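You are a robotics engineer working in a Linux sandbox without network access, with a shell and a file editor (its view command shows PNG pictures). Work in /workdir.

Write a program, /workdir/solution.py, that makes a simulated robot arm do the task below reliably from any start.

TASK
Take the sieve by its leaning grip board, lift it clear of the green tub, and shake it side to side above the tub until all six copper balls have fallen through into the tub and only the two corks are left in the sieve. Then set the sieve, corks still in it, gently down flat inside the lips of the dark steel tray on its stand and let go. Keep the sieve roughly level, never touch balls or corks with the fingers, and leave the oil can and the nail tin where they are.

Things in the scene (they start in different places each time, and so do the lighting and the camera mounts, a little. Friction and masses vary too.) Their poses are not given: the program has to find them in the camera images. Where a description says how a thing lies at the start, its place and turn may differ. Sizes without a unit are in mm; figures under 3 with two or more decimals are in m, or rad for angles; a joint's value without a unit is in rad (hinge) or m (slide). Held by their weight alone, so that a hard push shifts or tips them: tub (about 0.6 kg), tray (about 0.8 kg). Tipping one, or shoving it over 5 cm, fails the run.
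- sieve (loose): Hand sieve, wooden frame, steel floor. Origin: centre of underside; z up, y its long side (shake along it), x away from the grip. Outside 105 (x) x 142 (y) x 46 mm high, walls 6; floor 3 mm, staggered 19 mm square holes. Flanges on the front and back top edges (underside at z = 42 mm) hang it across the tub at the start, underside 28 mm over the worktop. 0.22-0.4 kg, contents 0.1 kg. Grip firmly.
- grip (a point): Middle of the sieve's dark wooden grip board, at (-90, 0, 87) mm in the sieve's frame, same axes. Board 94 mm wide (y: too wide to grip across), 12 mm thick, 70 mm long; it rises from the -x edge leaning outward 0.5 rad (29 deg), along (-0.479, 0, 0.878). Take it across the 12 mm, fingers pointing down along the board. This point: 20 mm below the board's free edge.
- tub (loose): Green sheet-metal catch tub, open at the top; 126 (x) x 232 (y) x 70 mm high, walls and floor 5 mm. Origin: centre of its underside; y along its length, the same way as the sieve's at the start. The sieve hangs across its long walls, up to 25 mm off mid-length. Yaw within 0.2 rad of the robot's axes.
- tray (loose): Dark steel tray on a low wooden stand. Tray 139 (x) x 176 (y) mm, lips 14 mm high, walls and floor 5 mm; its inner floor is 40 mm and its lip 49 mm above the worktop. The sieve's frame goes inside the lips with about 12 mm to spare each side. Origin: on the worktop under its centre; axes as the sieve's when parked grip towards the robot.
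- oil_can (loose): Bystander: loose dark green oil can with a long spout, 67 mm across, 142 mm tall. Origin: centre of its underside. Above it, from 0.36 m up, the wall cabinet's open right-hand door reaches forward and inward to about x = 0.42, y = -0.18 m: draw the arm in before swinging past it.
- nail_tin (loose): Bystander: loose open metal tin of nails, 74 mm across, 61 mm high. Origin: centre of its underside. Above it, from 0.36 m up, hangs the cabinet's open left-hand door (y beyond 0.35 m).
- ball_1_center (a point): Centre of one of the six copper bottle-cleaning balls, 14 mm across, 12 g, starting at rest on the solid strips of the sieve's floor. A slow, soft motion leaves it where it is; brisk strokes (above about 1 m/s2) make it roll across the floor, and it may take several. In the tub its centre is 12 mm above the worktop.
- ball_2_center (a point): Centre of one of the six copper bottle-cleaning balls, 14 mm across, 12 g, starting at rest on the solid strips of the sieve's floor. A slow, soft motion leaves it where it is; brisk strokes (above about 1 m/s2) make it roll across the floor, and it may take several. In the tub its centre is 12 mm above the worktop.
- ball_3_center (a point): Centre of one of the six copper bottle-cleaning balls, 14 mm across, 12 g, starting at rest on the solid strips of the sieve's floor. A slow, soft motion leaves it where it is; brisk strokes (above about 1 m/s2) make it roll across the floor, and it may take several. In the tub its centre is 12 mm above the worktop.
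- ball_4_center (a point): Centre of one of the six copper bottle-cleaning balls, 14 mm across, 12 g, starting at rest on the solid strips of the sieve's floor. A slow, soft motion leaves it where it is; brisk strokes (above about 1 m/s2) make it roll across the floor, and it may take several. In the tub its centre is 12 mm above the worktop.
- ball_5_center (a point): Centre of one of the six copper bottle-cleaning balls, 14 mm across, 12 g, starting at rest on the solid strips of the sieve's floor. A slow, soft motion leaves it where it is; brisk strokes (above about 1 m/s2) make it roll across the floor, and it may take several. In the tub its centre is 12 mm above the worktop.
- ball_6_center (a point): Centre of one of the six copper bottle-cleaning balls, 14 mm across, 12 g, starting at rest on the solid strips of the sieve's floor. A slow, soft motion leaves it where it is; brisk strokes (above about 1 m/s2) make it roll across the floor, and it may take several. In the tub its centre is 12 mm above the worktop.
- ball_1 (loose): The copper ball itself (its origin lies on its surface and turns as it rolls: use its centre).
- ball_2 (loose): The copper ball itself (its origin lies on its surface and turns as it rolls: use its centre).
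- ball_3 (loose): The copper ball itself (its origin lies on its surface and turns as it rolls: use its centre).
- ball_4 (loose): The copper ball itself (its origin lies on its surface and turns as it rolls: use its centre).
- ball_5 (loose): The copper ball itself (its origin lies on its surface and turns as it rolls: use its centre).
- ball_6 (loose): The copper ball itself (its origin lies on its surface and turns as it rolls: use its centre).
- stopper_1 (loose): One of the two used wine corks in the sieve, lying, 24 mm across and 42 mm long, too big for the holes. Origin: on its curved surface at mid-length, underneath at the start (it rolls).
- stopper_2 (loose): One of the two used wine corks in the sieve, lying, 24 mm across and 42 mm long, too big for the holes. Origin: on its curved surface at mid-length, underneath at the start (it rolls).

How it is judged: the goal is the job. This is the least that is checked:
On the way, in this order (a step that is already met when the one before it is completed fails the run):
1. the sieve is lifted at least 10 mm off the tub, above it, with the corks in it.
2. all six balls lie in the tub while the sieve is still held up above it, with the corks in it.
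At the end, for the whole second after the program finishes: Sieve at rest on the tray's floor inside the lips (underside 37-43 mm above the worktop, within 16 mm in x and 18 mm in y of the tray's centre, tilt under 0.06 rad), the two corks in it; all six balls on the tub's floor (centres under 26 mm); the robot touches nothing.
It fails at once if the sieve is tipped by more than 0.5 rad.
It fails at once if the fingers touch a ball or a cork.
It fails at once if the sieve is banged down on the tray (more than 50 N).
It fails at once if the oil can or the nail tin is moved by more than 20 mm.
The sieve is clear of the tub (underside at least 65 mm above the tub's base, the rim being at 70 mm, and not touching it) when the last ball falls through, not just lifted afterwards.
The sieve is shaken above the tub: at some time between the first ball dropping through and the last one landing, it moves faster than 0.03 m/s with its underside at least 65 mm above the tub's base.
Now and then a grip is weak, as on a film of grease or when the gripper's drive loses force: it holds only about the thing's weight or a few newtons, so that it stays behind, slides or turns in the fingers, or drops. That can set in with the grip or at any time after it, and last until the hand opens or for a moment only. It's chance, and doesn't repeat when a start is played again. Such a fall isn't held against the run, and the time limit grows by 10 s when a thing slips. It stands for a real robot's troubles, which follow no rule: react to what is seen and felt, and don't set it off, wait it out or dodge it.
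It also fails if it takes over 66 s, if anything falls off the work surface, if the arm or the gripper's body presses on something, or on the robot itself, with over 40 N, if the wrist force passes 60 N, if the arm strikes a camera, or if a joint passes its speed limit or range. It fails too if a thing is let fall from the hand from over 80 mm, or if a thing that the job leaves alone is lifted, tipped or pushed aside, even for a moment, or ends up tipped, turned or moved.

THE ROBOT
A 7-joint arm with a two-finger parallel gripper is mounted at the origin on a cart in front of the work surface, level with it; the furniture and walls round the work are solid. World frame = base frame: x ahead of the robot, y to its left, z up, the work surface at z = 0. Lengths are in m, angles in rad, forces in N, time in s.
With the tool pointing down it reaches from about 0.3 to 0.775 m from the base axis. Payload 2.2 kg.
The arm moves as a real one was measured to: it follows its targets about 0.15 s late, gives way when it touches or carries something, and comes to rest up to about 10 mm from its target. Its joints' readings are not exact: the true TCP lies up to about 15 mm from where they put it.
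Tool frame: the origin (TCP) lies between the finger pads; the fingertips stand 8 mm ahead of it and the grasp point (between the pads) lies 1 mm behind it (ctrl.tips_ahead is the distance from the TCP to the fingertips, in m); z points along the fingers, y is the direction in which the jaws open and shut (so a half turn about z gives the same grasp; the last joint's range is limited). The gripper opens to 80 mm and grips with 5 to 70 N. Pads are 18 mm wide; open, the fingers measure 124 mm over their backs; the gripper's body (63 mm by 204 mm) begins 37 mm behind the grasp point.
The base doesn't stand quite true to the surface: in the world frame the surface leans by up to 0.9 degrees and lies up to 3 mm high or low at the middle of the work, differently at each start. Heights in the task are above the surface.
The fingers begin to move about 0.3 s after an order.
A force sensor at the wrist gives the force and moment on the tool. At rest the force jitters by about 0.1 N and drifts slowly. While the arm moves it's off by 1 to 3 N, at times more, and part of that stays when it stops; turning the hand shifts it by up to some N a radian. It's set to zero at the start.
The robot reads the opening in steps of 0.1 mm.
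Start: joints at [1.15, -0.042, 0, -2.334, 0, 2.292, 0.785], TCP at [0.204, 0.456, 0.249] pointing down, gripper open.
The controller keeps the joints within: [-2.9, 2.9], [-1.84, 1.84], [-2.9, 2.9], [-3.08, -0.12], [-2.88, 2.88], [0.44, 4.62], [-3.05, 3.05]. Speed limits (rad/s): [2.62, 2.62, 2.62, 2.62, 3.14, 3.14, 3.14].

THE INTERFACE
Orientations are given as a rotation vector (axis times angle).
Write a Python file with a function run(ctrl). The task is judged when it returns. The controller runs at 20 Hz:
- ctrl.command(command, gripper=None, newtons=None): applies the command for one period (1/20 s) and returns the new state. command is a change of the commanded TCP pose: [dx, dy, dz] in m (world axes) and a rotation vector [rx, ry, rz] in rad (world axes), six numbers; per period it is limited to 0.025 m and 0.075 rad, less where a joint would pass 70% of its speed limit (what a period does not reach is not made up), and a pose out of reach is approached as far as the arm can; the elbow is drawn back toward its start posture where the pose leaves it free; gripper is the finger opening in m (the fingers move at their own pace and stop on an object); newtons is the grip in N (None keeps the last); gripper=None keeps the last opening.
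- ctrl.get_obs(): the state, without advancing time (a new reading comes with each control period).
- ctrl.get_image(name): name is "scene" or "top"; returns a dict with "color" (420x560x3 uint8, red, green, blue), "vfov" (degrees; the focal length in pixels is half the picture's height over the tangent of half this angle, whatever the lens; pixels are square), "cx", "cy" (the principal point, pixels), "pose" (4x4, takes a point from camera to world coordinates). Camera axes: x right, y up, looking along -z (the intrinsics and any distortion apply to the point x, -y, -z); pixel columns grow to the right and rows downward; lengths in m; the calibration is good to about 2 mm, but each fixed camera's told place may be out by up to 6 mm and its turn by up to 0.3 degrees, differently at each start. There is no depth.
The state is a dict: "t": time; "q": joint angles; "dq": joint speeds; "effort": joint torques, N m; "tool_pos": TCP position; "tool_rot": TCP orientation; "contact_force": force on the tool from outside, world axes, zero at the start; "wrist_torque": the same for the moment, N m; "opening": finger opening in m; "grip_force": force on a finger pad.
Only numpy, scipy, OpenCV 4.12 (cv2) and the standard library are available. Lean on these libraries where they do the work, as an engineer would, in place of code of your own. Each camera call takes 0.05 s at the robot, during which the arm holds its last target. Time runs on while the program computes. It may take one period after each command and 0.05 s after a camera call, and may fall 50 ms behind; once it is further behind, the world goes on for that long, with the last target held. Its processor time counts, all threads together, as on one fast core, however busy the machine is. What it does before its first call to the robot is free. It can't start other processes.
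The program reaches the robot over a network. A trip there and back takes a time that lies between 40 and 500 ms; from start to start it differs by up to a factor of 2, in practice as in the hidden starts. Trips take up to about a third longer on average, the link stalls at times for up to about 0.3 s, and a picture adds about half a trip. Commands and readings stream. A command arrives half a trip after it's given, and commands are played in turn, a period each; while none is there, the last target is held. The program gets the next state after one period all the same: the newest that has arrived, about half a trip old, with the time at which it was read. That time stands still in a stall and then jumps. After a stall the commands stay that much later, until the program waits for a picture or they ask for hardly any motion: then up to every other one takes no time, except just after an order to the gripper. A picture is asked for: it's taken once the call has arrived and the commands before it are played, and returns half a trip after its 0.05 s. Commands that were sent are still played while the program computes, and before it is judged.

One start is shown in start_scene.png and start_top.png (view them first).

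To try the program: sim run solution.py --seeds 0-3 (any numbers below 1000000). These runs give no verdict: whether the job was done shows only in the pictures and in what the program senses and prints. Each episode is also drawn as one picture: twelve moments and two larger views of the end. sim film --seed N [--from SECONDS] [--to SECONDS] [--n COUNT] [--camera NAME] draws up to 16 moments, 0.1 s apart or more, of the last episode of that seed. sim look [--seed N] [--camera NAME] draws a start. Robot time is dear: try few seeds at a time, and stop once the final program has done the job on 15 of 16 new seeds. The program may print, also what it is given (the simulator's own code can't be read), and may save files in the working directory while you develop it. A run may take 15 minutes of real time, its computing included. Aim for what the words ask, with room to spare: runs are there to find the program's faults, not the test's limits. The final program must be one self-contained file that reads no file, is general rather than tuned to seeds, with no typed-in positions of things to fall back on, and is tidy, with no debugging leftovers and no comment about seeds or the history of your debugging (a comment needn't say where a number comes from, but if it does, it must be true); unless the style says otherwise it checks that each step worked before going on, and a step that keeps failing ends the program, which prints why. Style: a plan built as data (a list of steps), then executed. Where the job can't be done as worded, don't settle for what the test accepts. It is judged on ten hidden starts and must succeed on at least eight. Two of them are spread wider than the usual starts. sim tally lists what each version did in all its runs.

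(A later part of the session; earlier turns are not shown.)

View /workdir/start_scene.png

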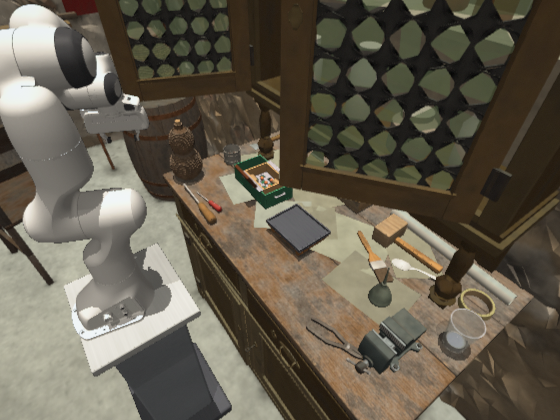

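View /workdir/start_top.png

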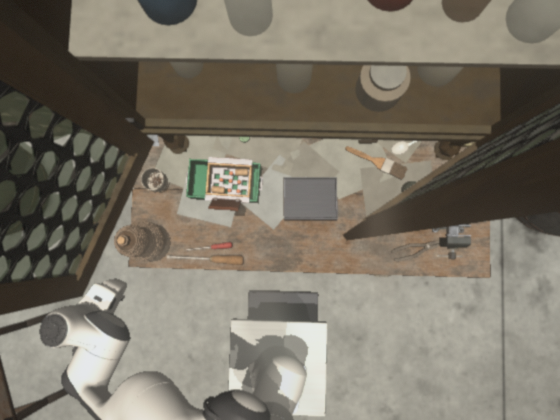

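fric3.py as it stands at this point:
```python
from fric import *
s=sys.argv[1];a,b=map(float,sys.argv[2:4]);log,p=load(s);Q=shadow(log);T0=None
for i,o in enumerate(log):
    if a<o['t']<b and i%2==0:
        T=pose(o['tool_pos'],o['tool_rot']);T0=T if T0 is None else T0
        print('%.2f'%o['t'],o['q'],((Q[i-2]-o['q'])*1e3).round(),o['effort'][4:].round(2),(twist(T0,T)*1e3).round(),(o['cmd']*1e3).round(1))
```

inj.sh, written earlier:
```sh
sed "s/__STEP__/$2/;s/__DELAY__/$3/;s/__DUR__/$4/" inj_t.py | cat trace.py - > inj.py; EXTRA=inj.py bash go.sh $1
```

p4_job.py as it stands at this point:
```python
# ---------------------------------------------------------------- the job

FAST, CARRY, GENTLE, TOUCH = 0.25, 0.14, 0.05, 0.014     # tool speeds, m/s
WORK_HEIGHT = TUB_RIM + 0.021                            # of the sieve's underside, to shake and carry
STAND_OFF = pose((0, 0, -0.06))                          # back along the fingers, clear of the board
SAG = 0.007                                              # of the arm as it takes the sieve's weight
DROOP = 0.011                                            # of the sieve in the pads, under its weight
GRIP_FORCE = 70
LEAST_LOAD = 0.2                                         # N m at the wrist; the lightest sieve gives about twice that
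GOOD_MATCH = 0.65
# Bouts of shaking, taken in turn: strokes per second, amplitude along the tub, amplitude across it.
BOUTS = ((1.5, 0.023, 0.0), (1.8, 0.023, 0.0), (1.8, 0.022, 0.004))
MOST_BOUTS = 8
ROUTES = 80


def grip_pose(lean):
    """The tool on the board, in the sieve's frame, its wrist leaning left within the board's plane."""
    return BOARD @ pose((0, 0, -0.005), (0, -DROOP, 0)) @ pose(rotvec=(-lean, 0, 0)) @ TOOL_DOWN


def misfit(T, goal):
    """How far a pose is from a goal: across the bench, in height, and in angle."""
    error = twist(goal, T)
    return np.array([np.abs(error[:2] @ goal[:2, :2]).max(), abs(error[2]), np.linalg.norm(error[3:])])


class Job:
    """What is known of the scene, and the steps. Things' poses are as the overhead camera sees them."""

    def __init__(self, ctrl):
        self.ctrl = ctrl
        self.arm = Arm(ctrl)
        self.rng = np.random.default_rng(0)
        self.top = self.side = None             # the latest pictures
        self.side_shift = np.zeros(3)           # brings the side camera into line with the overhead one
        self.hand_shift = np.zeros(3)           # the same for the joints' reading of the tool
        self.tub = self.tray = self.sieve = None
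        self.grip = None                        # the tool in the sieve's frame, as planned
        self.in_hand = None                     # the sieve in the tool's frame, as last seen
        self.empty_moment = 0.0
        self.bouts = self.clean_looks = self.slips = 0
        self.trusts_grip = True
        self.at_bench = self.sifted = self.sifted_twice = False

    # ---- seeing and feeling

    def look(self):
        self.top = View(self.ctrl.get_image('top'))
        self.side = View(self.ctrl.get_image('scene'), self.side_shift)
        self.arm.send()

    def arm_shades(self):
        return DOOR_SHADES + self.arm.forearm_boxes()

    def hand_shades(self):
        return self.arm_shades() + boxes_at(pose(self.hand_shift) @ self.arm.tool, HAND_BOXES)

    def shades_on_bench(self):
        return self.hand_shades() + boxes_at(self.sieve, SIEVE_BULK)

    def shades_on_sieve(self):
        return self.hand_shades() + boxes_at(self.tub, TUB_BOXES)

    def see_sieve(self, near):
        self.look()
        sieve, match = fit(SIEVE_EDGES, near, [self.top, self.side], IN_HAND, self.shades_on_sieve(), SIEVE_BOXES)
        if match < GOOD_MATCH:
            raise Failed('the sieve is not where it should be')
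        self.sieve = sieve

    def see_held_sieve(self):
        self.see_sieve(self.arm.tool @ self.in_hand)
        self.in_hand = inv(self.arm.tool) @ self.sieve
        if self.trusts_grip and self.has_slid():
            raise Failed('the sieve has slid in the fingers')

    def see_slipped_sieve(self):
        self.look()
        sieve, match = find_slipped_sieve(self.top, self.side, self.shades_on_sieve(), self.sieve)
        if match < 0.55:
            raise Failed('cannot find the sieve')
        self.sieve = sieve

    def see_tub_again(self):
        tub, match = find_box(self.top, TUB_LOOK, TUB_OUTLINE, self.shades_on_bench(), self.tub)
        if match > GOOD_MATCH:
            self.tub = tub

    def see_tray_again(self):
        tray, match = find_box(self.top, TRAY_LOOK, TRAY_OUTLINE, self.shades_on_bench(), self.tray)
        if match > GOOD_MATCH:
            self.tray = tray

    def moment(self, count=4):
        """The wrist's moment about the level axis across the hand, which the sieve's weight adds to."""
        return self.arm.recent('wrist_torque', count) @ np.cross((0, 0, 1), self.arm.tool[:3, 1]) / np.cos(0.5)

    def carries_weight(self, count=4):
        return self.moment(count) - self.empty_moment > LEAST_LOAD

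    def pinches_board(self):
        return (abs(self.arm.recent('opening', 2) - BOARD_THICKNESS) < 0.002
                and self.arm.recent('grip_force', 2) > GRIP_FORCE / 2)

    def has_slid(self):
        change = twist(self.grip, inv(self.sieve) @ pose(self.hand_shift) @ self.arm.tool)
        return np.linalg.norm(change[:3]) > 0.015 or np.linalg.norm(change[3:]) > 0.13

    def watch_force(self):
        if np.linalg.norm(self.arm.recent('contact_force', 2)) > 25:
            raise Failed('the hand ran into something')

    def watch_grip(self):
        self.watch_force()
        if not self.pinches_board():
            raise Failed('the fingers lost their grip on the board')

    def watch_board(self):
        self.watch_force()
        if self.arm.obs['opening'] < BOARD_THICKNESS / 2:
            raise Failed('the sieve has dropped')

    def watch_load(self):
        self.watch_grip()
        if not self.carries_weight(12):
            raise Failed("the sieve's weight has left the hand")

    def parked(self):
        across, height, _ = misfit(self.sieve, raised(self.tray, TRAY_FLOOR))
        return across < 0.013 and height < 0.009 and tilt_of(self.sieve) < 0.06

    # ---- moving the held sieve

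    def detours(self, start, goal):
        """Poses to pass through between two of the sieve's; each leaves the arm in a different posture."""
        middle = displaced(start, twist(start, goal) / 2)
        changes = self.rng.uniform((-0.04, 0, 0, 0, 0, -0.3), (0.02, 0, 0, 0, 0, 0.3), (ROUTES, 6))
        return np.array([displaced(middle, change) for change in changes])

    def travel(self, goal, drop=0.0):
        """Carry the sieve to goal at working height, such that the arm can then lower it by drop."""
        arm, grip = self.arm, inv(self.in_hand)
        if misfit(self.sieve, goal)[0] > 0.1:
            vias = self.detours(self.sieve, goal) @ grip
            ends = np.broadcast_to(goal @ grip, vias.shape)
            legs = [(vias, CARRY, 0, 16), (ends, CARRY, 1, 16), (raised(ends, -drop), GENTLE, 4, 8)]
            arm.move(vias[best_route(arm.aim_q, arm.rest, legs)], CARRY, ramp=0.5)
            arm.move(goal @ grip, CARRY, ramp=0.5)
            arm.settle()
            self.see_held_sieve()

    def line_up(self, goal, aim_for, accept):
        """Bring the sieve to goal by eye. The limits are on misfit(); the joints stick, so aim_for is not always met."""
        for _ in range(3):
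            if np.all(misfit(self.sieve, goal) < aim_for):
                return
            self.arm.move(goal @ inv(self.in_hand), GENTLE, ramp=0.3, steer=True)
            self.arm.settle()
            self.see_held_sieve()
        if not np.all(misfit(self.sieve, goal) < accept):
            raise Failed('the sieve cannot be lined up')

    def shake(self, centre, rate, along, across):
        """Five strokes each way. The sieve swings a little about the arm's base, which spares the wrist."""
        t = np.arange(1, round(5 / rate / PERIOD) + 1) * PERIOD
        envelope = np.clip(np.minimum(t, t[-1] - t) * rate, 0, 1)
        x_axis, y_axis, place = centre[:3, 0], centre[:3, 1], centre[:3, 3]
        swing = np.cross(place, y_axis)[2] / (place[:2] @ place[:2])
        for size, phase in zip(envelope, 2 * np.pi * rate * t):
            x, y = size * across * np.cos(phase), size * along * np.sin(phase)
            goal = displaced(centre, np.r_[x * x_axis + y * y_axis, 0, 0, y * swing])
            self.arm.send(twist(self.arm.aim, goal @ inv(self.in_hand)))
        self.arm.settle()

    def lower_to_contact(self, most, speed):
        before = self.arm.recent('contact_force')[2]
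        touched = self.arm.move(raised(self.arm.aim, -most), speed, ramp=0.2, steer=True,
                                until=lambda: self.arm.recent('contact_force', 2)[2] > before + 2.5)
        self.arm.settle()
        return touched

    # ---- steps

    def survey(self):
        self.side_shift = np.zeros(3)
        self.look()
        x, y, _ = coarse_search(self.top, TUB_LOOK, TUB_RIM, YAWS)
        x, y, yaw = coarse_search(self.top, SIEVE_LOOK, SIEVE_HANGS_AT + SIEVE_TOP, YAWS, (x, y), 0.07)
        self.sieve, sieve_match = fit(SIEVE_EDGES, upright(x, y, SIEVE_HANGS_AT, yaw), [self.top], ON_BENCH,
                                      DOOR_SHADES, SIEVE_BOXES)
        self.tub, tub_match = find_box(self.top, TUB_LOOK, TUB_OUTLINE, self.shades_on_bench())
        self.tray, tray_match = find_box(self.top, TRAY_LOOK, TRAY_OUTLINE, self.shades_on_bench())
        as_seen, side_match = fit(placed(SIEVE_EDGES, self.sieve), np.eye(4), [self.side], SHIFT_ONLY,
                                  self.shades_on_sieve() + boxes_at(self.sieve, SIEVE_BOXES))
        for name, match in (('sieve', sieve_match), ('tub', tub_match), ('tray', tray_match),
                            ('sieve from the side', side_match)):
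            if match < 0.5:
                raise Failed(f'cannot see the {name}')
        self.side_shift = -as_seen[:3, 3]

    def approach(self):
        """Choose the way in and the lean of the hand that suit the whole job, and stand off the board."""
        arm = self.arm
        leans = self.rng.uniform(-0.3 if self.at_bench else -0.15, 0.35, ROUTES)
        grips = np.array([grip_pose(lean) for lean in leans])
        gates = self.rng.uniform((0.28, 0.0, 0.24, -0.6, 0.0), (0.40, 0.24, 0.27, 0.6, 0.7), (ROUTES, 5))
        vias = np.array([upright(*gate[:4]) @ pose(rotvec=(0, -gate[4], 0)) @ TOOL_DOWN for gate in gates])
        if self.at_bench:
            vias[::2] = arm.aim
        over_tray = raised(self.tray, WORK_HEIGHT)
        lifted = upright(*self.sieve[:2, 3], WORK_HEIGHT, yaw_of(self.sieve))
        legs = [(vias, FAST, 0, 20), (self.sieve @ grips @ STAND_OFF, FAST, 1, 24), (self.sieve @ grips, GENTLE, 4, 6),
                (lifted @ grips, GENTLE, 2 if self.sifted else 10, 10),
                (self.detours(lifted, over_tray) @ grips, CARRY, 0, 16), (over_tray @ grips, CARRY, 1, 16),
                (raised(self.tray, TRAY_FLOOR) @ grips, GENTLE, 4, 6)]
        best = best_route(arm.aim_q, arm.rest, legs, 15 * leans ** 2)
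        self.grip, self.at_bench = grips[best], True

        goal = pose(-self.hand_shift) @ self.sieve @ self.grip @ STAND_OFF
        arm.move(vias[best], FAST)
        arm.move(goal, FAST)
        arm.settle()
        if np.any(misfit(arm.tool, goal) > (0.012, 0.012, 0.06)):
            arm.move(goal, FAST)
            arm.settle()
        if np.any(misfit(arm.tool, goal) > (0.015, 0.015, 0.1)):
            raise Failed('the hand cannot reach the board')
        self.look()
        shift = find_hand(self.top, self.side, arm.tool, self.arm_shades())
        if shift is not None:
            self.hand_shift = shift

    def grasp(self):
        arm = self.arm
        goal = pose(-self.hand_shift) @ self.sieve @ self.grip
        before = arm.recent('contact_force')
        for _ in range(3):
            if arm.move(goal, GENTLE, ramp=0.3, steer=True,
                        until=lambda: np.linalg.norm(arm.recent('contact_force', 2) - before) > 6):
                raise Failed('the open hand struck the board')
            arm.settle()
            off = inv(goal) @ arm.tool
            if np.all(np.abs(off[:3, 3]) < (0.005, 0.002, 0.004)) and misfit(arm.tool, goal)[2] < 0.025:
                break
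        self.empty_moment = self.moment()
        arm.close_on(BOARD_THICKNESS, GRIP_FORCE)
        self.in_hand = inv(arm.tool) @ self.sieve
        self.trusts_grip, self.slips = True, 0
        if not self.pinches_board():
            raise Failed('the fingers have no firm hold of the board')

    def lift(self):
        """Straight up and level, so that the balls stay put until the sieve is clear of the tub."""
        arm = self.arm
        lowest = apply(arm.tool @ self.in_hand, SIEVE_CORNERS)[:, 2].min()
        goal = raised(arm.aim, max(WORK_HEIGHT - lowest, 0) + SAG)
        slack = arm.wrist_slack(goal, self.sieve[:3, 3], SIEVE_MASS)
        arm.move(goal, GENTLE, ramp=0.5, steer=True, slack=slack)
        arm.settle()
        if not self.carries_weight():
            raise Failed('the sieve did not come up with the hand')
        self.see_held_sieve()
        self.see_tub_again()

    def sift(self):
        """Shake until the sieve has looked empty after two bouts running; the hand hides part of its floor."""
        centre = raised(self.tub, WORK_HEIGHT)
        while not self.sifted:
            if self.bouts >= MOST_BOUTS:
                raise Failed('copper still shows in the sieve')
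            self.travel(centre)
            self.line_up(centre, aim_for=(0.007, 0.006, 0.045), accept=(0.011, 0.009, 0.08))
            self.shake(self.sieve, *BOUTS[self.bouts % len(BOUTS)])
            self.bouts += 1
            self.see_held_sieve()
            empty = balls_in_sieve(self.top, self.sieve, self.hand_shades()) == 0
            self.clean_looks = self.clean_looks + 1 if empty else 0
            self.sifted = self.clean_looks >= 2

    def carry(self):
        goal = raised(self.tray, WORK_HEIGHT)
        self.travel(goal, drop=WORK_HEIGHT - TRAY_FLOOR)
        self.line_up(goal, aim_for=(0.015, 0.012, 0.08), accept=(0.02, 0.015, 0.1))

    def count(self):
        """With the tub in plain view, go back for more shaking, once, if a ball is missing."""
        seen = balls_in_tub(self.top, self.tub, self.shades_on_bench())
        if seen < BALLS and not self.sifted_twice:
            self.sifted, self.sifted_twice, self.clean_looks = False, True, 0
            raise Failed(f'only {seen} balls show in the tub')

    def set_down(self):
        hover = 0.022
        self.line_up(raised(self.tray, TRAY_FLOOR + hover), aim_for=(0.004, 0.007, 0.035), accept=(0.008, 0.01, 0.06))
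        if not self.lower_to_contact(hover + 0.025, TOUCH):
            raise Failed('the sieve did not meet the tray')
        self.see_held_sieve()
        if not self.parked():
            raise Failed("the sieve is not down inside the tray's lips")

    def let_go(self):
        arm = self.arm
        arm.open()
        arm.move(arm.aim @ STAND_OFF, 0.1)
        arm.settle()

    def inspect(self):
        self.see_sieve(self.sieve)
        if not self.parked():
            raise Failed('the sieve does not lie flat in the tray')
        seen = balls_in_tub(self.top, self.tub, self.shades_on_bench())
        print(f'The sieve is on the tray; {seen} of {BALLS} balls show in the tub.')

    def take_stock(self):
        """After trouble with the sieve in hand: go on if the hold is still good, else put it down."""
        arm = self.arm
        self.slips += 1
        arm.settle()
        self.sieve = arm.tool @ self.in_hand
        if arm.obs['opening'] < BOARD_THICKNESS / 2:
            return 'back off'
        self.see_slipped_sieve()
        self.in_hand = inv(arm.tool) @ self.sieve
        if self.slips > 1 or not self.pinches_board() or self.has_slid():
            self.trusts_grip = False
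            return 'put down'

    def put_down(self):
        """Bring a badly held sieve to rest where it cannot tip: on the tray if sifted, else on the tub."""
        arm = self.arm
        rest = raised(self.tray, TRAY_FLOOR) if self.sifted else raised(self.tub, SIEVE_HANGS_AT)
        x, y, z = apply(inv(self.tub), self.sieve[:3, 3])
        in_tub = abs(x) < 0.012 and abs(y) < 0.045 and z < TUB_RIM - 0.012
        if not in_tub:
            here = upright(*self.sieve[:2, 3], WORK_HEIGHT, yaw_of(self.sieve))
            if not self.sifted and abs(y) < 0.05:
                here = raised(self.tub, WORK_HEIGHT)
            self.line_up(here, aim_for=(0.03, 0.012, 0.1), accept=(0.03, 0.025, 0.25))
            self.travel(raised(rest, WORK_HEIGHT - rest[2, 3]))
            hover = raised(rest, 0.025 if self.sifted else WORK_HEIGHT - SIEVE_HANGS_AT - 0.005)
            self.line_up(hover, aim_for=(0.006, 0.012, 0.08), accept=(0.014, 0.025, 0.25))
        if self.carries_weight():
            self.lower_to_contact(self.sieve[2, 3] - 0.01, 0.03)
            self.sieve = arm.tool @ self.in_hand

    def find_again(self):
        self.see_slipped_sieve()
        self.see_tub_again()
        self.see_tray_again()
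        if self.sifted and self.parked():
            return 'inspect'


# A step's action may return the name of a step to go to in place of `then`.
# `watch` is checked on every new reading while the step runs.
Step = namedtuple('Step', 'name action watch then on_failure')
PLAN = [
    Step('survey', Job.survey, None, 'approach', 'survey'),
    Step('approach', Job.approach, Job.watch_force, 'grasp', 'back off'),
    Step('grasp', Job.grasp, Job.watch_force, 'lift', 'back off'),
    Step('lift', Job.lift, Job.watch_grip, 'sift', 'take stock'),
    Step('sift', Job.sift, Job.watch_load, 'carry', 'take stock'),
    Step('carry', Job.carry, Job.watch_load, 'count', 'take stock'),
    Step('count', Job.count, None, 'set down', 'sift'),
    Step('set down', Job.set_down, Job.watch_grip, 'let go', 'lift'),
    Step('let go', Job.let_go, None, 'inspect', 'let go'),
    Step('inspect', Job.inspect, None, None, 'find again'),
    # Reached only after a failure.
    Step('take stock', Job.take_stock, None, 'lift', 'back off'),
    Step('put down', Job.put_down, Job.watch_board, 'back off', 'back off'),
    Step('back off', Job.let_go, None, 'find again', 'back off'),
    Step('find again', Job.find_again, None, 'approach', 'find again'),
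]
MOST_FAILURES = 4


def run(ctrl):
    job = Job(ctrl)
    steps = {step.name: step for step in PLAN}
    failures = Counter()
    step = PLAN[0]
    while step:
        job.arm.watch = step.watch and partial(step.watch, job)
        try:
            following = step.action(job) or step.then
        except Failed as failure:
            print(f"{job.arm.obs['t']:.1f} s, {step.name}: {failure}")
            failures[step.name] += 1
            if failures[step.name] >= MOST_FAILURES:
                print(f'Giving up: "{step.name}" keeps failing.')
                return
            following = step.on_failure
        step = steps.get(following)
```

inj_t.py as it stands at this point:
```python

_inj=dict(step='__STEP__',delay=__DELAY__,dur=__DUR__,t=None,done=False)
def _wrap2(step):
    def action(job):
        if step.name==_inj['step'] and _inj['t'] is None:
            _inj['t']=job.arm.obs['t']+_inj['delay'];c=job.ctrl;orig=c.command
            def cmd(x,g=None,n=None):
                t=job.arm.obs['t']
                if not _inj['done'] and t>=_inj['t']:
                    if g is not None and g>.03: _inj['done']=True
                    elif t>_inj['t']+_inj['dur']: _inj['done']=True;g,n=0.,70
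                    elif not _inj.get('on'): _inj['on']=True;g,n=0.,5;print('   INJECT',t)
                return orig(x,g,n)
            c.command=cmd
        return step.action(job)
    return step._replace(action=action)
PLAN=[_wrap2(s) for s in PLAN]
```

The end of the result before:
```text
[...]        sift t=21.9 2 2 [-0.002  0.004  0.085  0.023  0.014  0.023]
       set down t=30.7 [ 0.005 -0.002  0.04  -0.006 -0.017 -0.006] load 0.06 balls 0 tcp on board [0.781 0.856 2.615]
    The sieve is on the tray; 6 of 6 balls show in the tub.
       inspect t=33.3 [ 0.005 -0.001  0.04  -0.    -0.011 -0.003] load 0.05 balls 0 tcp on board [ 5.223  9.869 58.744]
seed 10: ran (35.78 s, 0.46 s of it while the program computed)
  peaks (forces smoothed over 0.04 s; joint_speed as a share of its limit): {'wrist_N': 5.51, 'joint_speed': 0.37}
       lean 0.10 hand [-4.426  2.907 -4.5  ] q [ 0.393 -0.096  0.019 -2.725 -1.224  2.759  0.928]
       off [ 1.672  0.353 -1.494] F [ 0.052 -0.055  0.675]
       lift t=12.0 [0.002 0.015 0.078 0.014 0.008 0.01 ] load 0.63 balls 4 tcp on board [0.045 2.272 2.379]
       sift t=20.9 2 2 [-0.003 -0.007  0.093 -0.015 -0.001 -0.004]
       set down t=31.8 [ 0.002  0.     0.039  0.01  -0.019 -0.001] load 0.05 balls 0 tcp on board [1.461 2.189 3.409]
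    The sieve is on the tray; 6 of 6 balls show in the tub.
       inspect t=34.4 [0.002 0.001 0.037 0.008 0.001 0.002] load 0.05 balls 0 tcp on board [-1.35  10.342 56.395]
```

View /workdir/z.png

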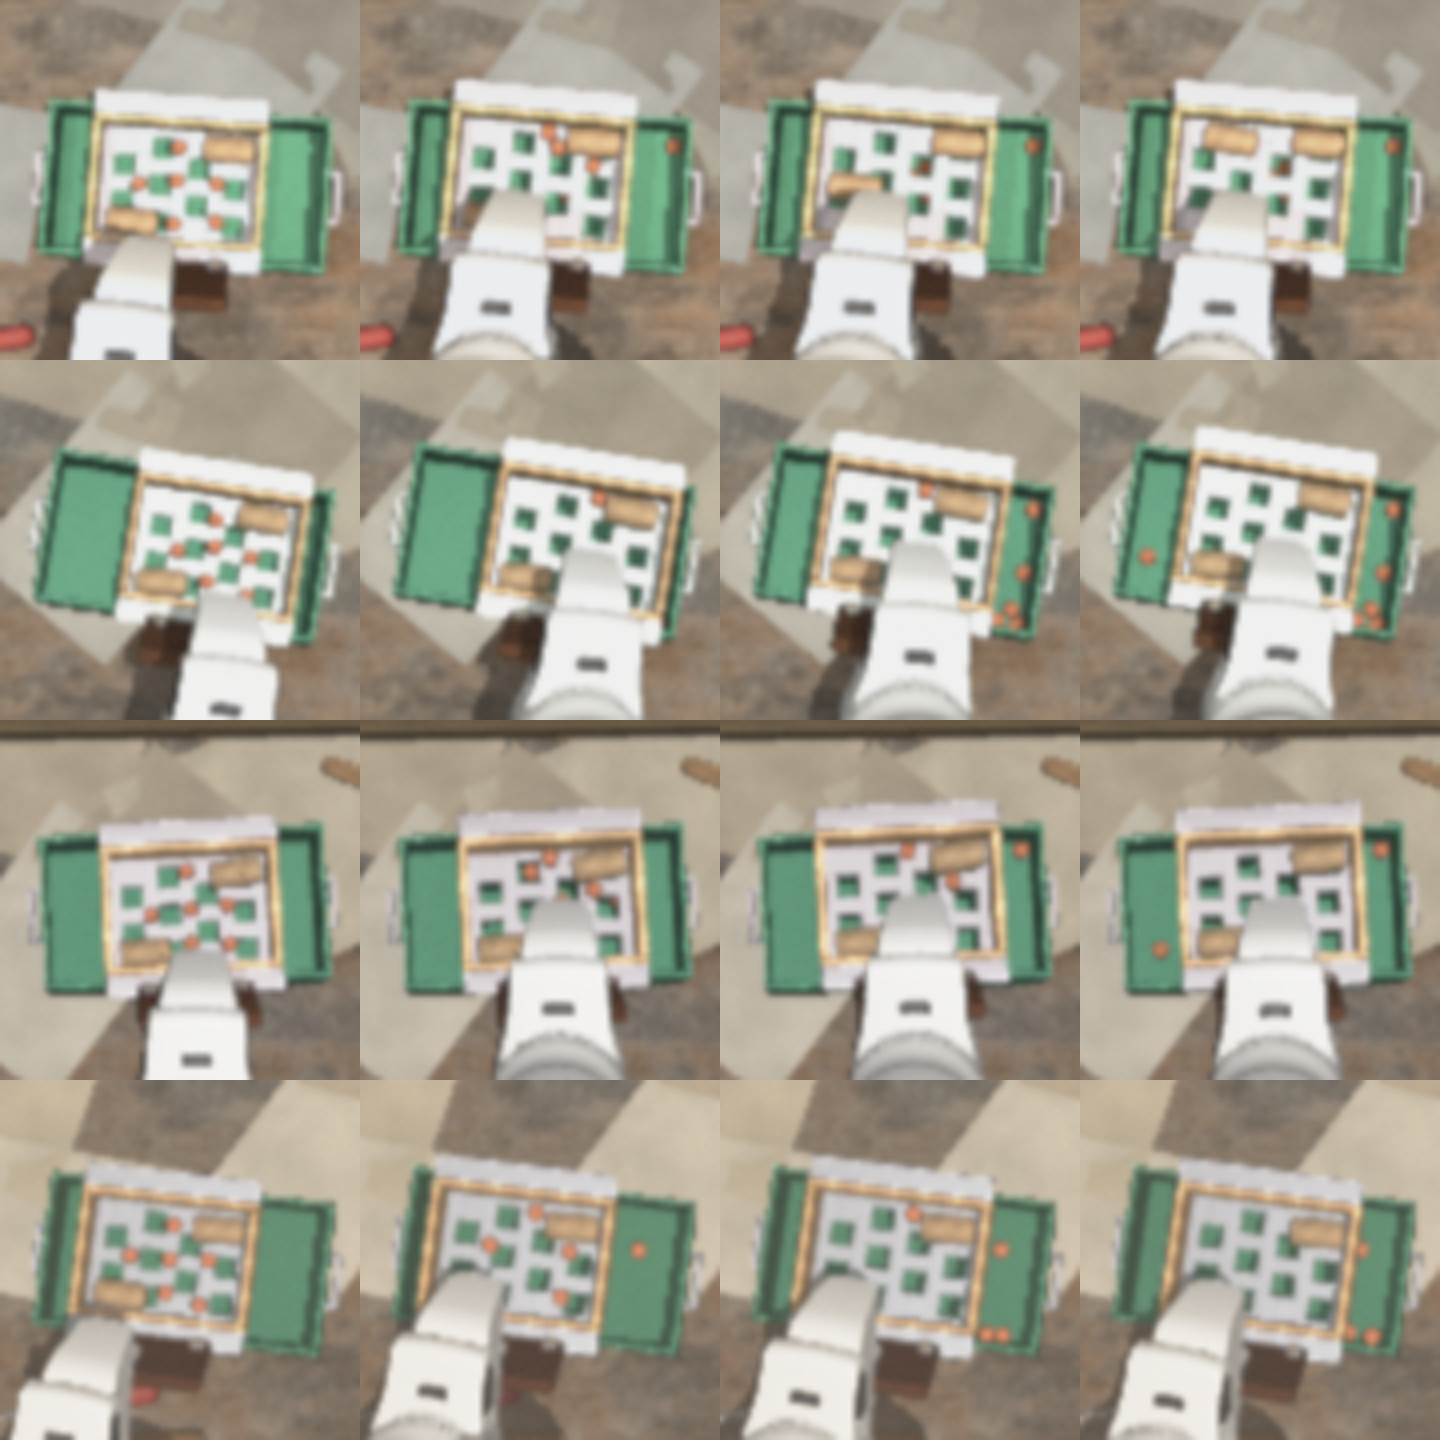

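```bash
cd /workdir; python3 - <<'E'
s=open('p4_job.py').read()
s=s.replace('''        """Five strokes each way. The sieve swings a little about the arm's base, which spares the wrist."""''','''        """Five strokes each way about centre, which the sieve is drawn to during the first.

        It swings a little about the arm's base as it goes, which spares the wrist's joints.
        """''')
s=s.replace('''        for size, phase in zip(envelope, 2 * np.pi * rate * t):
''','''        off_centre = twist(centre, self.sieve)
        for size, remaining, phase in zip(envelope, np.clip(1 - t * rate, 0, 1), 2 * np.pi * rate * t):
''').replace("goal = displaced(centre, np.r_[x * x_axis + y * y_axis, 0, 0, y * swing])","goal = displaced(centre, np.r_[x * x_axis + y * y_axis, 0, 0, y * swing] + remaining * off_centre)")
s=s.replace('''            self.line_up(centre, aim_for=(0.007, 0.006, 0.045), accept=(0.011, 0.009, 0.08))
            self.shake(self.sieve,''','''            self.line_up(centre, aim_for=(0.034, 0.013, 0.07), accept=(0.034, 0.013, 0.1))
            self.shake(centre,''')
s=s.replace("SAG = 0.007","SAG = 0.011")
open('p4_job.py','w').write(s)
s=open('inj_t.py').read()
s=s.replace("g,n=0.,5;print","g,n=(0.,5) if _inj['dur']>.45 or _inj['dur']<.3 else (.02,70);print")
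open('inj_t.py','w').write(s)
E
(bash inj.sh 7 sift 2.0 0.4; bash inj.sh 8 carry 1.1 0.4; bash inj.sh 13 lift 0.5 99;  bash inj.sh 14 sift 1.5 0.25) | grep -v -e drawn -e printed
```

```text
seed 7: ran (50.06 s, 0.87 s of it while the program computed)
  peaks (forces smoothed over 0.04 s; joint_speed as a share of its limit): {'wrist_N': 5.11, 'joint_speed': 0.37}
       lean 0.10 hand [-3.35   1.434 -3.   ] q [ 0.026  0.054 -0.19  -2.576 -1.502  3.059  0.67 ]
       off [2.71  0.318 0.78 ] F [-0.742  0.399 -0.299]
       lift t=13.8 [-0.002 -0.013  0.087  0.028  0.006 -0.006] load 0.50 balls 3 tcp on board [-0.615  4.302  0.972]
       INJECT 15.8
    16.3 s, sift: the fingers lost their grip on the board
       take stock t=16.9 [-0.    -0.023  0.095  0.005 -0.004 -0.033] load 0.01 balls 3 tcp on board [-0.64   4.276  1.062]
       find again t=19.9 [ 0.004  0.027  0.028  0.01   0.004 -0.023] load 0.02 balls 0 tcp on board [ 32.031 -33.432 119.448]
       lean 0.04 hand [-3.67   1.032 -2.   ] q [-0.262  0.037  0.156 -2.594 -1.33   3.059  0.548]
       off [ 5.666  0.638 -2.25 ] F [-1.114  0.119  0.854]
       lift t=30.2 [ 0.002  0.027  0.096  0.044  0.007 -0.024] load 0.42 balls 0 tcp on board [-0.713  8.064 -3.008]
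       sift t=37.9 2 2 [ 0.    -0.001  0.095  0.005 -0.005 -0.002]
       set down t=46.2 [ 0.005  0.001  0.045  0.012 -0.014 -0.013] load -0.31 balls 0 tcp on board [ 1.257  8.987 -2.131]
    The sieve is on the tray; 6 of 6 balls show in the tub.
       inspect t=48.7 [ 0.005  0.002  0.044  0.021 -0.013 -0.019] load 0.01 balls 0 tcp on board [ 3.16  17.023 49.603]
seed 8: ran (35.49 s, 0.93 s of it while the program computed)
  peaks (forces smoothed over 0.04 s; joint_speed as a share of its limit): {'wrist_N': 6.07, 'joint_speed': 0.38}
       lean 0.10 hand [-4.893 -1.761  1.   ] q [ 0.436  0.033 -0.064 -2.587 -1.32   2.895  0.761]
       off [ 0.517  1.548 -1.911] F [0.529 0.085 1.142]
       lift t=12.0 [-0.002 -0.017  0.087 -0.001  0.003 -0.018] load 0.65 balls 2 tcp on board [ 2.664  0.831 -2.493]
       sift t=19.8 2 2 [-0.001 -0.003  0.094 -0.01  -0.003  0.001]
       INJECT 20.9583
    21.6 s, carry: the fingers lost their grip on the board
       take stock t=23.0 [ 0.039  0.098  0.07   0.018  0.014 -0.118] load -0.24 balls 0 tcp on board [ 1.631 12.334 22.973]
       find again t=33.6 [ 0.009  0.001  0.042 -0.004 -0.002 -0.008] load 0.05 balls 0 tcp on board [-5.242 13.427 72.415]
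    The sieve is on the tray; 6 of 6 balls show in the tub.
       inspect t=34.1 [ 0.009  0.001  0.042 -0.004 -0.003 -0.008] load 0.05 balls 0 tcp on board [-5.248 13.48  72.441]
seed 13: ran (56.07 s, 0.99 s of it while the program computed)
  peaks (forces smoothed over 0.04 s; joint_speed as a share of its limit): {'wrist_N': 7.37, 'joint_speed': 0.7}
       lean -0.03 hand [-2.889  2.076  3.75 ] q [ 1.933 -0.133 -2.032 -2.738  0.356  3.318 -1.2  ]
       off [ 0.71  -0.772 -1.443] F [-0.38  -0.055 -0.779]
       INJECT 12.8167
    13.0 s, lift: the fingers lost their grip on the board
       take stock t=14.0 [-0.001 -0.008  0.033  0.003  0.068 -0.01 ] load 0.41 balls 5 tcp on board [-0.454  0.172 -2.686]
       find again t=18.4 [ 0.004 -0.007  0.029  0.002  0.001 -0.002] load 0.01 balls 6 tcp on board [ 1.278 -1.729 46.168]
       lean 0.03 hand [-3.615  3.815  0.5  ] q [-0.171  0.164  0.265 -2.478  1.633  3.319 -2.269]
       off [ 0.232 -0.2    0.609] F [-0.527  0.084  0.017]
       lift t=35.1 [ 0.002 -0.004  0.091  0.032 -0.004 -0.014] load 0.62 balls 0 tcp on board [ 1.525  0.965 -4.526]
       sift t=43.4 2 2 [-0.001 -0.003  0.091  0.005  0.002 -0.01 ]
       set down t=52.2 [ 0.004 -0.     0.042 -0.001 -0.019 -0.003] load 0.09 balls 0 tcp on board [-2.333  4.044 -4.99 ]
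    The sieve is on the tray; 6 of 6 balls show in the tub.
       inspect t=54.7 [ 0.003 -0.001  0.041 -0.002  0.008 -0.004] load 0.04 balls 0 tcp on board [-1.327  6.949 46.145]
seed 14: ran (37.85 s, 0.62 s of it while the program computed)
  peaks (forces smoothed over 0.04 s; joint_speed as a share of its limit): {'wrist_N': 4.84, 'joint_speed': 0.29}
       lean 0.06 hand [-6.078  8.232 -4.5  ] q [ 0.191  0.027 -0.224 -2.606 -1.433  2.994  0.799]
       off [ 6.078 -0.438 -0.855] F [-0.344  0.726  0.474]
       lift t=12.0 [ 0.004  0.006  0.086  0.04   0.006 -0.025] load 0.45 balls 2 tcp on board [-0.346  7.204  3.859]
       INJECT 13.5083
    13.7 s, sift: the fingers lost their grip on the board
       take stock t=14.4 [0.001 0.006 0.089 0.022 0.001 0.021] load 0.46 balls 0 tcp on board [-0.137  7.225  7.534]
       lift t=16.0 [ 0.002  0.004  0.103  0.027 -0.002  0.023] load 0.43 balls 0 tcp on board [-0.183  7.569  7.265]
       sift t=23.9 2 2 [-0.001 -0.002  0.092 -0.006 -0.002 -0.005]
       set down t=34.0 [ 0.006  0.001  0.04  -0.005 -0.018 -0.005] load -0.14 balls 0 tcp on board [1.512 8.857 5.91 ]
    The sieve is on the tray; 6 of 6 balls show in the tub.
       inspect t=36.5 [ 0.006  0.001  0.039 -0.007 -0.01  -0.001] load 0.04 balls 0 tcp on board [ 0.932 20.962 54.343]
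```

```bash
cd /workdir; python3 fric3.py 14 6.4 11.7 | awk 'NR%2==0' | sed -E 's/\] \[[^]]*\]/]/'; python3 fric3.py 7 8.4 13.4 | awk 'NR%2==0' | sed -E 's/\] \[[^]]*\]/]/'; python3 fric3.py 13 18.4 35 | awk 'NR%4==0' | sed -E 's/\] \[[^]]*\]/]/'
```

```text
6.58 [-0.029  0.257 -0.052 -2.401 -1.772  3.051  1.088] [-0.02  2.26  0.18] [ 0.  0.  0.  3. -0. -1.] [0. 0. 0. 0. 0. 0.]
6.78 [-0.05   0.257 -0.032 -2.401 -1.773  3.051  1.088] [-0.02  2.09  0.08] [ 0.  1.  0.  8. -0. -1.] [0. 0. 0. 0. 0. 0.]
6.97 [-0.068  0.257 -0.014 -2.401 -1.773  3.051  1.088] [0.   1.92 0.01] [ 0.  1.  1. 12. -0. -2.] [0. 0. 0. 0. 0. 0.]
7.17 [-0.086  0.257  0.003 -2.401 -1.774  3.051  1.088] [-0.01  1.79 -0.06] [ 0.  1.  1. 16. -1. -3.] [0. 0. 0. 0. 0. 0.]
7.38 [-0.101  0.258  0.018 -2.401 -1.774  3.051  1.088] [-0.01  1.66 -0.11] [ 0.  2.  1. 20. -0. -3.] [0. 0. 0. 0. 0. 0.]
7.58 [-0.115  0.259  0.032 -2.401 -1.775  3.051  1.088] [ 0.    1.56 -0.18] [ 0.  2.  1. 23. -0. -4.] [0. 0. 0. 0. 0. 0.]
7.78 [-0.128  0.259  0.044 -2.401 -1.775  3.051  1.088] [ 0.    1.46 -0.2 ] [ 0.  2.  1. 26. -0. -4.] [0. 0. 0. 0. 0. 0.]
7.97 [-0.137  0.259  0.053 -2.401 -1.775  3.051  1.088] [ 0.01  1.39 -0.25] [ 0.  2.  1. 28.  0. -5.] [0. 0. 0. 0. 0. 0.]
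8.17 [-0.147  0.26   0.062 -2.401 -1.775  3.051  1.088] [ 0.01  1.29 -0.29] [ 0.  3.  1. 30.  0. -5.] [0. 0. 0. 0. 0. 0.]
8.38 [-0.157  0.26   0.072 -2.401 -1.776  3.051  1.088] [ 0.02  1.24 -0.34] [-0.  3.  1. 33.  0. -5.] [0. 0. 0. 0. 0. 0.]
8.57 [-0.165  0.261  0.08  -2.401 -1.776  3.051  1.088] [ 0.05  1.16 -0.35] [-0.  3.  0. 35.  1. -5.] [0. 0. 0. 0. 0. 0.]
8.74 [-0.172  0.262  0.087 -2.401 -1.777  3.051  1.088] [ 0.08  1.13 -0.37] [-0.  3.  0. 36.  2. -5.] [0. 0. 0. 0. 0. 0.]
8.97 [-0.18   0.263  0.095 -2.401 -1.777  3.05   1.085] [ 0.16  1.18 -0.23] [-0.  4. -0. 37.  2. -4.] [0. 0. 0. 0. 0. 0.]
9.18 [-0.186  0.263  0.103 -2.401 -1.777  3.045  1.082] [ 0.15  1.23 -0.26] [-0.  4. -0. 33.  2. -2.] [0. 0. 0. 0. 0. 0.]
9.37 [-0.192  0.263  0.108 -2.401 -1.777  3.044  1.082] [ 0.18  1.31 -0.26] [ 0.  4.  0. 33.  1. -2.] [-0.3  1.   1.2  4.1  0.6  2.1]
9.57 [-0.198  0.263  0.115 -2.401 -1.777  3.044  1.078] [ 1.23  2.44 -0.37] [ 0.  4.  0. 34.  1.  1.] [-0.3  1.   2.2  4.   0.6  1.9]
9.78 [-0.201  0.263  0.122 -2.401 -1.761  3.046  1.057] [ 2.16  3.24 -0.43] [ 1.  7.  1. 34.  3. 10.] [-0.1 -0.2  2.5  0.1 -0.  -1.1]
9.97 [-0.202  0.256  0.123 -2.405 -1.686  3.067  0.983] [ 2.05  3.03 -0.38] [ 4. 12.  7. 52.  9. 18.] [-0.4 -0.8  2.5 -1.8 -0.6 -2.1]
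10.18 [-0.205  0.229  0.123 -2.428 -1.59   3.072  0.891] [ 1.99  3.14 -0.37] [ 4. 11. 16. 55. 11. 14.] [-0.5 -0.9  2.5 -2.5 -1.  -1.9]
10.38 [-0.208  0.191  0.122 -2.458 -1.511  3.072  0.815] [ 2.06  2.82 -0.37] [ 3.  9. 27. 52.  8.  9.] [-0.4 -0.6  2.5 -2.1 -0.7 -1.4]
10.56 [-0.208  0.156  0.119 -2.484 -1.443  3.072  0.749] [ 2.13  2.65 -0.39] [ 1.  6. 37. 48.  4.  5.] [-0.1 -0.3  2.4 -1.7 -0.3 -0.9]
10.78 [-0.208  0.117  0.117 -2.512 -1.353  3.072  0.663] [ 2.17  2.43 -0.4 ] [-0.  3. 48. 46. -0.  1.] [ 0.  -0.   1.9 -1.4  0.1 -0.4]
10.97 [-0.207  0.086  0.117 -2.535 -1.262  3.072  0.575] [ 2.05  2.25 -0.35] [-1.  1. 57. 45. -3. -0.] [ 0.1  0.2  1.  -1.3  0.4 -0.2]
11.18 [-0.2    0.063  0.117 -2.552 -1.193  3.071  0.511] [ 2.04  1.91 -0.35] [-1.  3. 64. 46. -4.  2.] [0. 0. 0. 0. 0. 0.]
11.37 [-0.19   0.053  0.116 -2.559 -1.161  3.062  0.484] [ 2.    1.98 -0.36] [-2.  4. 67. 41. -1.  3.] [0. 0. 0. 0. 0. 0.]
11.57 [-0.182  0.051  0.108 -2.561 -1.157  3.06   0.48 ] [ 2.09  2.03 -0.36] [-3.  4. 66. 39.  1.  2.] [0. 0. 0. 0. 0. 0.]
8.55 [-0.356  0.289  0.179 -2.368 -1.865  3.051  0.996] [ 0.23  0.99 -0.37] [ 0. -0.  0. -0. -0.  0.] [0. 0. 0. 0. 0. 0.]
8.75 [-0.365  0.29   0.188 -2.368 -1.865  3.049  0.995] [ 0.27  1.   -0.37] [ 0. -0.  0. -0. -0.  1.] [0. 0. 0. 0. 0. 0.]
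8.95 [-0.373  0.291  0.196 -2.368 -1.865  3.047  0.993] [ 0.28  0.99 -0.36] [ 0. -0.  0. -0. -1.  1.] [0. 0. 0. 0. 0. 0.]
9.16 [-0.38   0.291  0.203 -2.368 -1.865  3.046  0.992] [ 0.3   1.01 -0.35] [ 0. -0.  0. -0. -1.  1.] [0. 0. 0. 0. 0. 0.]
9.35 [-0.386  0.292  0.209 -2.368 -1.865  3.044  0.99 ] [ 0.33  1.   -0.36] [ 0. -0.  0. -0. -1.  1.] [0. 0. 0. 0. 0. 0.]
9.55 [-0.392  0.292  0.215 -2.369 -1.865  3.043  0.989] [ 0.34  1.   -0.37] [ 0. -0.  0. -0. -1.  2.] [0. 0. 0. 0. 0. 0.]
9.74 [-0.397  0.292  0.22  -2.37  -1.865  3.042  0.988] [ 0.37  0.99 -0.37] [ 0.  0. -0. -0. -0.  2.] [0. 0. 0. 0. 0. 0.]
9.95 [-0.402  0.293  0.225 -2.371 -1.865  3.041  0.987] [ 0.44  0.98 -0.37] [-0.  0. -1.  0.  1.  2.] [0. 0. 0. 0. 0. 0.]
10.15 [-0.406  0.294  0.229 -2.371 -1.865  3.039  0.986] [ 0.45  1.02 -0.35] [-1.  0. -1.  0.  2.  2.] [0. 0. 0. 0. 0. 0.]
10.36 [-0.41   0.295  0.233 -2.371 -1.865  3.038  0.985] [ 0.48  1.03 -0.36] [-1.  0. -2.  0.  2.  2.] [0. 0. 0. 0. 0. 0.]
10.56 [-0.414  0.295  0.238 -2.371 -1.865  3.036  0.984] [ 0.49  1.05 -0.34] [-1.  0. -1. -1.  2.  4.] [0. 0. 0. 0. 0. 0.]
10.76 [-0.417  0.295  0.241 -2.371 -1.865  3.036  0.983] [ 0.5   1.03 -0.32] [-0.  0. -1. -1.  2.  3.] [-0.2  1.1  0.7  4.4  0.5  2.3]
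10.94 [-0.419  0.295  0.244 -2.371 -1.865  3.036  0.982] [ 0.89  1.83 -0.39] [-0.  1. -1. -1.  1.  4.] [-0.2  1.1  1.7  4.4  0.5  2.3]
11.14 [-0.422  0.295  0.249 -2.371 -1.862  3.036  0.975] [ 2.11  3.   -0.44] [ 0.  3. -1. -1.  2. 12.] [-0.3  0.9  2.7  4.5  0.5  1.6]
11.35 [-0.422  0.293  0.251 -2.373 -1.804  3.056  0.917] [ 2.07  2.92 -0.37] [ 2.  8.  3. 16.  8. 22.] [-0.2 -0.7  2.5 -1.3 -0.5 -1.7]
11.37 [-0.422  0.292  0.251 -2.374 -1.798  3.058  0.911] [ 2.06  2.93 -0.37] [ 2.  8.  3. 18.  9. 22.] [-0.3 -0.9  2.5 -2.1 -0.7 -2.1]
11.75 [-0.427  0.254  0.251 -2.404 -1.697  3.07   0.813] [ 2.19  2.99 -0.39] [ 1.  8. 15. 20. 11. 22.] [-0.2 -0.9  2.5 -2.3 -1.  -2.1]
11.93 [-0.427  0.244  0.247 -2.413 -1.66   3.071  0.778] [ 2.18  3.2  -0.37] [ 1.  6. 18. 19. 13. 17.] [-0.1 -0.7  2.5 -2.2 -1.2 -1.5]
12.15 [-0.427  0.208  0.237 -2.436 -1.574  3.075  0.696] [ 2.11  3.25 -0.34] [ 1.  1. 29. 13.  9.  8.] [-0.2 -0.2  2.4 -1.7 -0.9 -0.7]
12.35 [-0.425  0.17   0.23  -2.463 -1.496  3.075  0.622] [ 2.12  3.26 -0.36] [-0. -3. 40.  4.  5. -0.] [-0.1  0.3  1.5 -0.8 -0.4  0.2]
12.55 [-0.414  0.136  0.218 -2.485 -1.419  3.075  0.552] [ 2.19  3.18 -0.36] [-1. -6. 50. -2.  1. -5.] [ 0.   0.6  0.5 -0.  -0.   0.8]
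12.75 [-0.398  0.105  0.207 -2.507 -1.345  3.075  0.485] [ 2.09  3.03 -0.32] [-2. -5. 59. -6. -2. -6.] [0. 0. 0. 0. 0. 0.]
12.95 [-0.38   0.085  0.195 -2.522 -1.295  3.075  0.441] [ 2.09  2.95 -0.32] [-3. -3. 64. -8. -3. -3.] [0. 0. 0. 0. 0. 0.]
13.16 [-0.361  0.079  0.181 -2.528 -1.277  3.075  0.425] [ 2.14  2.95 -0.35] [-4. -2. 65. -8. -1. -1.] [0. 0. 0. 0. 0. 0.]
19.08 [ 2.09  -0.255 -2.073 -2.645  0.872  3.41  -1.653] [-2.2   2.53  0.44] [-3.  5.  1.  6.  2. -6.] [-3.8  5.   2.3 -1.  -1.4 -7.3]
19.49 [ 1.842 -0.135 -1.714 -2.745  0.872  3.41  -1.475] [-0.18  2.68  0.33] [-26.  45.  20.  10. -12. -36.] [-1.8  2.3  1.1 -0.5 -0.6 -3.3]
19.89 [ 1.391 -0.082 -1.164 -2.777  1.077  3.41  -1.524] [ 0.03  3.18 -0.42] [-48.  60.  27.   3.  -8. -83.] [-2.   2.6  1.2 -0.6 -0.7 -3.8]
20.28 [ 1.149 -0.081 -0.809 -2.738  1.444  3.433 -1.765] [-0.4   3.57 -0.33] [ -65.   81.   34.    3.   -4. -110.] [-5.1  6.6  3.1 -1.4 -1.9 -9.6]
20.69 [ 1.137 -0.11  -0.551 -2.702  1.812  3.622 -1.871] [-0.7   3.53 -0.2 ] [-102.  136.   56.  -28.  -26. -188.] [ -7.    9.2   4.3  -1.9  -2.6 -13.4]
21.08 [ 1.235 -0.146 -0.357 -2.639  2.091  3.851 -1.852] [-1.    3.47  0.39] [-157.  206.   93.  -39.  -50. -262.] [-2.7  3.5  1.6 -0.7 -1.  -5.1]
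21.48 [ 1.265 -0.146 -0.289 -2.597  2.182  3.932 -1.823] [-1.8   2.75  0.01] [-179.  231.  108.  -31.  -57. -303.] [ 5.1 -6.8 -3.1  0.1  3.   9.2]
21.89 [ 1.186 -0.145 -0.337 -2.622  2.137  3.873 -1.871] [-3.12  1.61 -0.4 ] [-158.  195.   96.  -43.  -39. -324.] [ 6.9 -9.  -4.1  0.2  4.  12.3]
22.29 [ 1.05  -0.127 -0.449 -2.661  1.966  3.682 -1.979] [-2.69  1.67 -0.38] [-112.  135.   70.  -40.  -19. -246.] [ 6.8 -9.  -4.1  0.2  4.  12.2]
22.68 [ 0.872 -0.039 -0.56  -2.619  1.871  3.43  -2.205] [ 0.38  1.68 -0.64] [ -66.   68.   40.  -29.   13. -136.] [ 3.4 -4.5 -2.   0.1  2.   6.1]
23.07 [ 0.346  0.068 -0.204 -2.44   2.313  3.359 -2.842] [-1.21  0.91 -0.13] [-44.  37.  28. -55.  28. -85.] [0. 0. 0. 0. 0. 0.]
23.48 [-0.056  0.115  0.163 -2.396  2.279  3.352 -2.872] [-2.43  1.8   0.41] [-29.  26.  20. -54.  31. -63.] [0. 0. 0. 0. 0. 0.]
23.71 [-0.117  0.115  0.243 -2.415  2.181  3.352 -2.766] [-2.43  1.98  0.36] [-27.  28.  19. -52.  31. -58.] [0. 0. 0. 0. 0. 0.]
24.29 [-0.269  0.115  0.416 -2.457  1.997  3.352 -2.568] [-2.44  2.5   0.36] [-27.  28.  17. -46.  33. -57.] [ 2.7 -3.  -1.4 -0.5 -0.1  3.7]
24.69 [-0.351  0.123  0.476 -2.47   1.86   3.352 -2.469] [-2.57  1.16  0.41] [-20.  15.  18. -63.  26. -49.] [0. 0. 0. 0. 0. 0.]
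25.08 [-0.354  0.164  0.443 -2.474  1.66   3.334 -2.316] [-2.21  1.44  0.33] [ -7.  -1.   8. -65.  31. -37.] [0. 0. 0. 0. 0. 0.]
25.96 [-0.171  0.164  0.265 -2.478  1.633  3.319 -2.269] [-2.28  1.51  0.38] [ -6.   1.   6. -71.  36. -41.] [0. 0. 0. 0. 0. 0.]
26.35 [-0.129  0.164  0.221 -2.478  1.649  3.308 -2.28 ] [-0.12  1.46 -0.51] [ -7.   0.   4. -66.  39. -43.] [ 0.8 -0.  -1.2  0.4 -0.4  0.6]
26.75 [ 0.042  0.175  0.035 -2.436  1.814  3.262 -2.442] [-0.53  1.25 -0.34] [ -5.   2.   1. -50.  29. -34.] [ 1.1 -0.2 -1.5 -1.4  0.4  0.1]
27.15 [ 0.205  0.232 -0.137 -2.389  1.881  3.233 -2.5  ] [-0.43  1.22 -0.36] [  5.   1. -11. -58.  33. -32.] [ 1.2 -0.3 -1.9 -0.4 -0.  -0. ]
27.55 [ 0.323  0.285 -0.266 -2.356  1.923  3.19  -2.526] [-0.38  1.2  -0.34] [ 12.  -1. -23. -56.  34. -31.] [ 0.9 -0.1 -1.5  0.1 -0.3  0.2]
27.95 [ 0.43   0.352 -0.384 -2.323  1.955  3.139 -2.532] [-0.32  1.26 -0.24] [ 20.  -2. -37. -57.  35. -30.] [0. 0. 0. 0. 0. 0.]
28.34 [ 0.494  0.37  -0.45  -2.318  1.958  3.119 -2.532] [-0.55  1.21  0.26] [ 23.  -3. -37. -69.  30. -21.] [0. 0. 0. 0. 0. 0.]
28.75 [ 0.535  0.379 -0.493 -2.318  1.958  3.106 -2.526] [-0.93  1.22  0.38] [ 25.  -4. -37. -72.  27. -18.] [-0.1  0.2 -0.9  3.1  0.4 -1.9]
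29.15 [ 0.56   0.393 -0.518 -2.318  1.958  3.085 -2.504] [-0.96  1.25  0.36] [ 25.  -3. -41. -60.  28. -26.] [0. 0. 0. 0. 0. 0.]
29.56 [ 0.576  0.401 -0.535 -2.318  1.958  3.075 -2.491] [-1.13  1.24  0.38] [ 25.  -3. -42. -55.  28. -32.] [0. 0. 0. 0. 0. 0.]
29.95 [ 0.589  0.403 -0.548 -2.319  1.958  3.071 -2.486] [-1.25  1.24  0.39] [ 25.  -3. -42. -54.  27. -33.] [0. 0. 0. 0. 0. 0.]
30.35 [ 0.599  0.405 -0.558 -2.32   1.958  3.067 -2.482] [-1.34  1.24  0.37] [ 25.  -2. -42. -54.  27. -34.] [0. 0. 0. 0. 0. 0.]
30.75 [ 0.606  0.407 -0.565 -2.321  1.958  3.064 -2.48 ] [-1.41  1.25  0.39] [ 25.  -2. -42. -54.  26. -35.] [0. 0. 0. 0. 0. 0.]
31.15 [ 0.611  0.408 -0.571 -2.321  1.958  3.062 -2.478] [-1.45  1.23  0.38] [ 25.  -2. -42. -53.  26. -35.] [0. 0. 0. 0. 0. 0.]
31.55 [ 0.615  0.409 -0.575 -2.322  1.958  3.061 -2.476] [-1.48  1.24  0.37] [ 25.  -2. -42. -53.  26. -36.] [0. 0. 0. 0. 0. 0.]
31.96 [ 0.619  0.41  -0.578 -2.324  1.958  3.06  -2.475] [-1.55  1.23  0.39] [ 25.  -2. -43. -53.  27. -36.] [0. 0. 0. 0. 0. 0.]
32.35 [ 0.622  0.41  -0.58  -2.325  1.958  3.06  -2.475] [-1.55  1.21  0.42] [ 24.  -2. -43. -55.  28. -35.] [-0.5 -1.1  1.1 -4.7  1.2 -2.7]
32.76 [ 0.623  0.411 -0.587 -2.329  1.942  3.06  -2.46 ] [-2.2   3.31  0.47] [ 23.  -5. -43. -57.  32. -39.] [ 0.1  0.2  2.5  0.2 -0.2  0.3]
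33.16 [ 0.625  0.396 -0.584 -2.345  1.802  3.11  -2.33 ] [-2.16  3.6   0.46] [ 23. -14. -34. -96.  52. -54.] [ 0.1  1.4  2.5  4.3 -2.5  2. ]
33.55 [ 0.613  0.317 -0.547 -2.388  1.648  3.144 -2.189] [-2.19  3.83  0.4 ] [ 25.  -3. -14. -79.  41. -44.] [-0.1  0.2  2.4  3.2 -1.7  1.2]
33.95 [ 0.554  0.226 -0.495 -2.441  1.463  3.151 -2.039] [-2.27  3.9   0.4 ] [ 26.   0.   7. -44.  26. -33.] [-0.2 -0.3  1.1 -0.7  0.1 -0.1]
34.35 [ 0.507  0.16  -0.464 -2.501  1.222  3.163 -1.832] [-1.93  4.18  0.35] [ 24.  -1.  20. -35.  27. -30.] [0. 0. 0. 0. 0. 0.]
```

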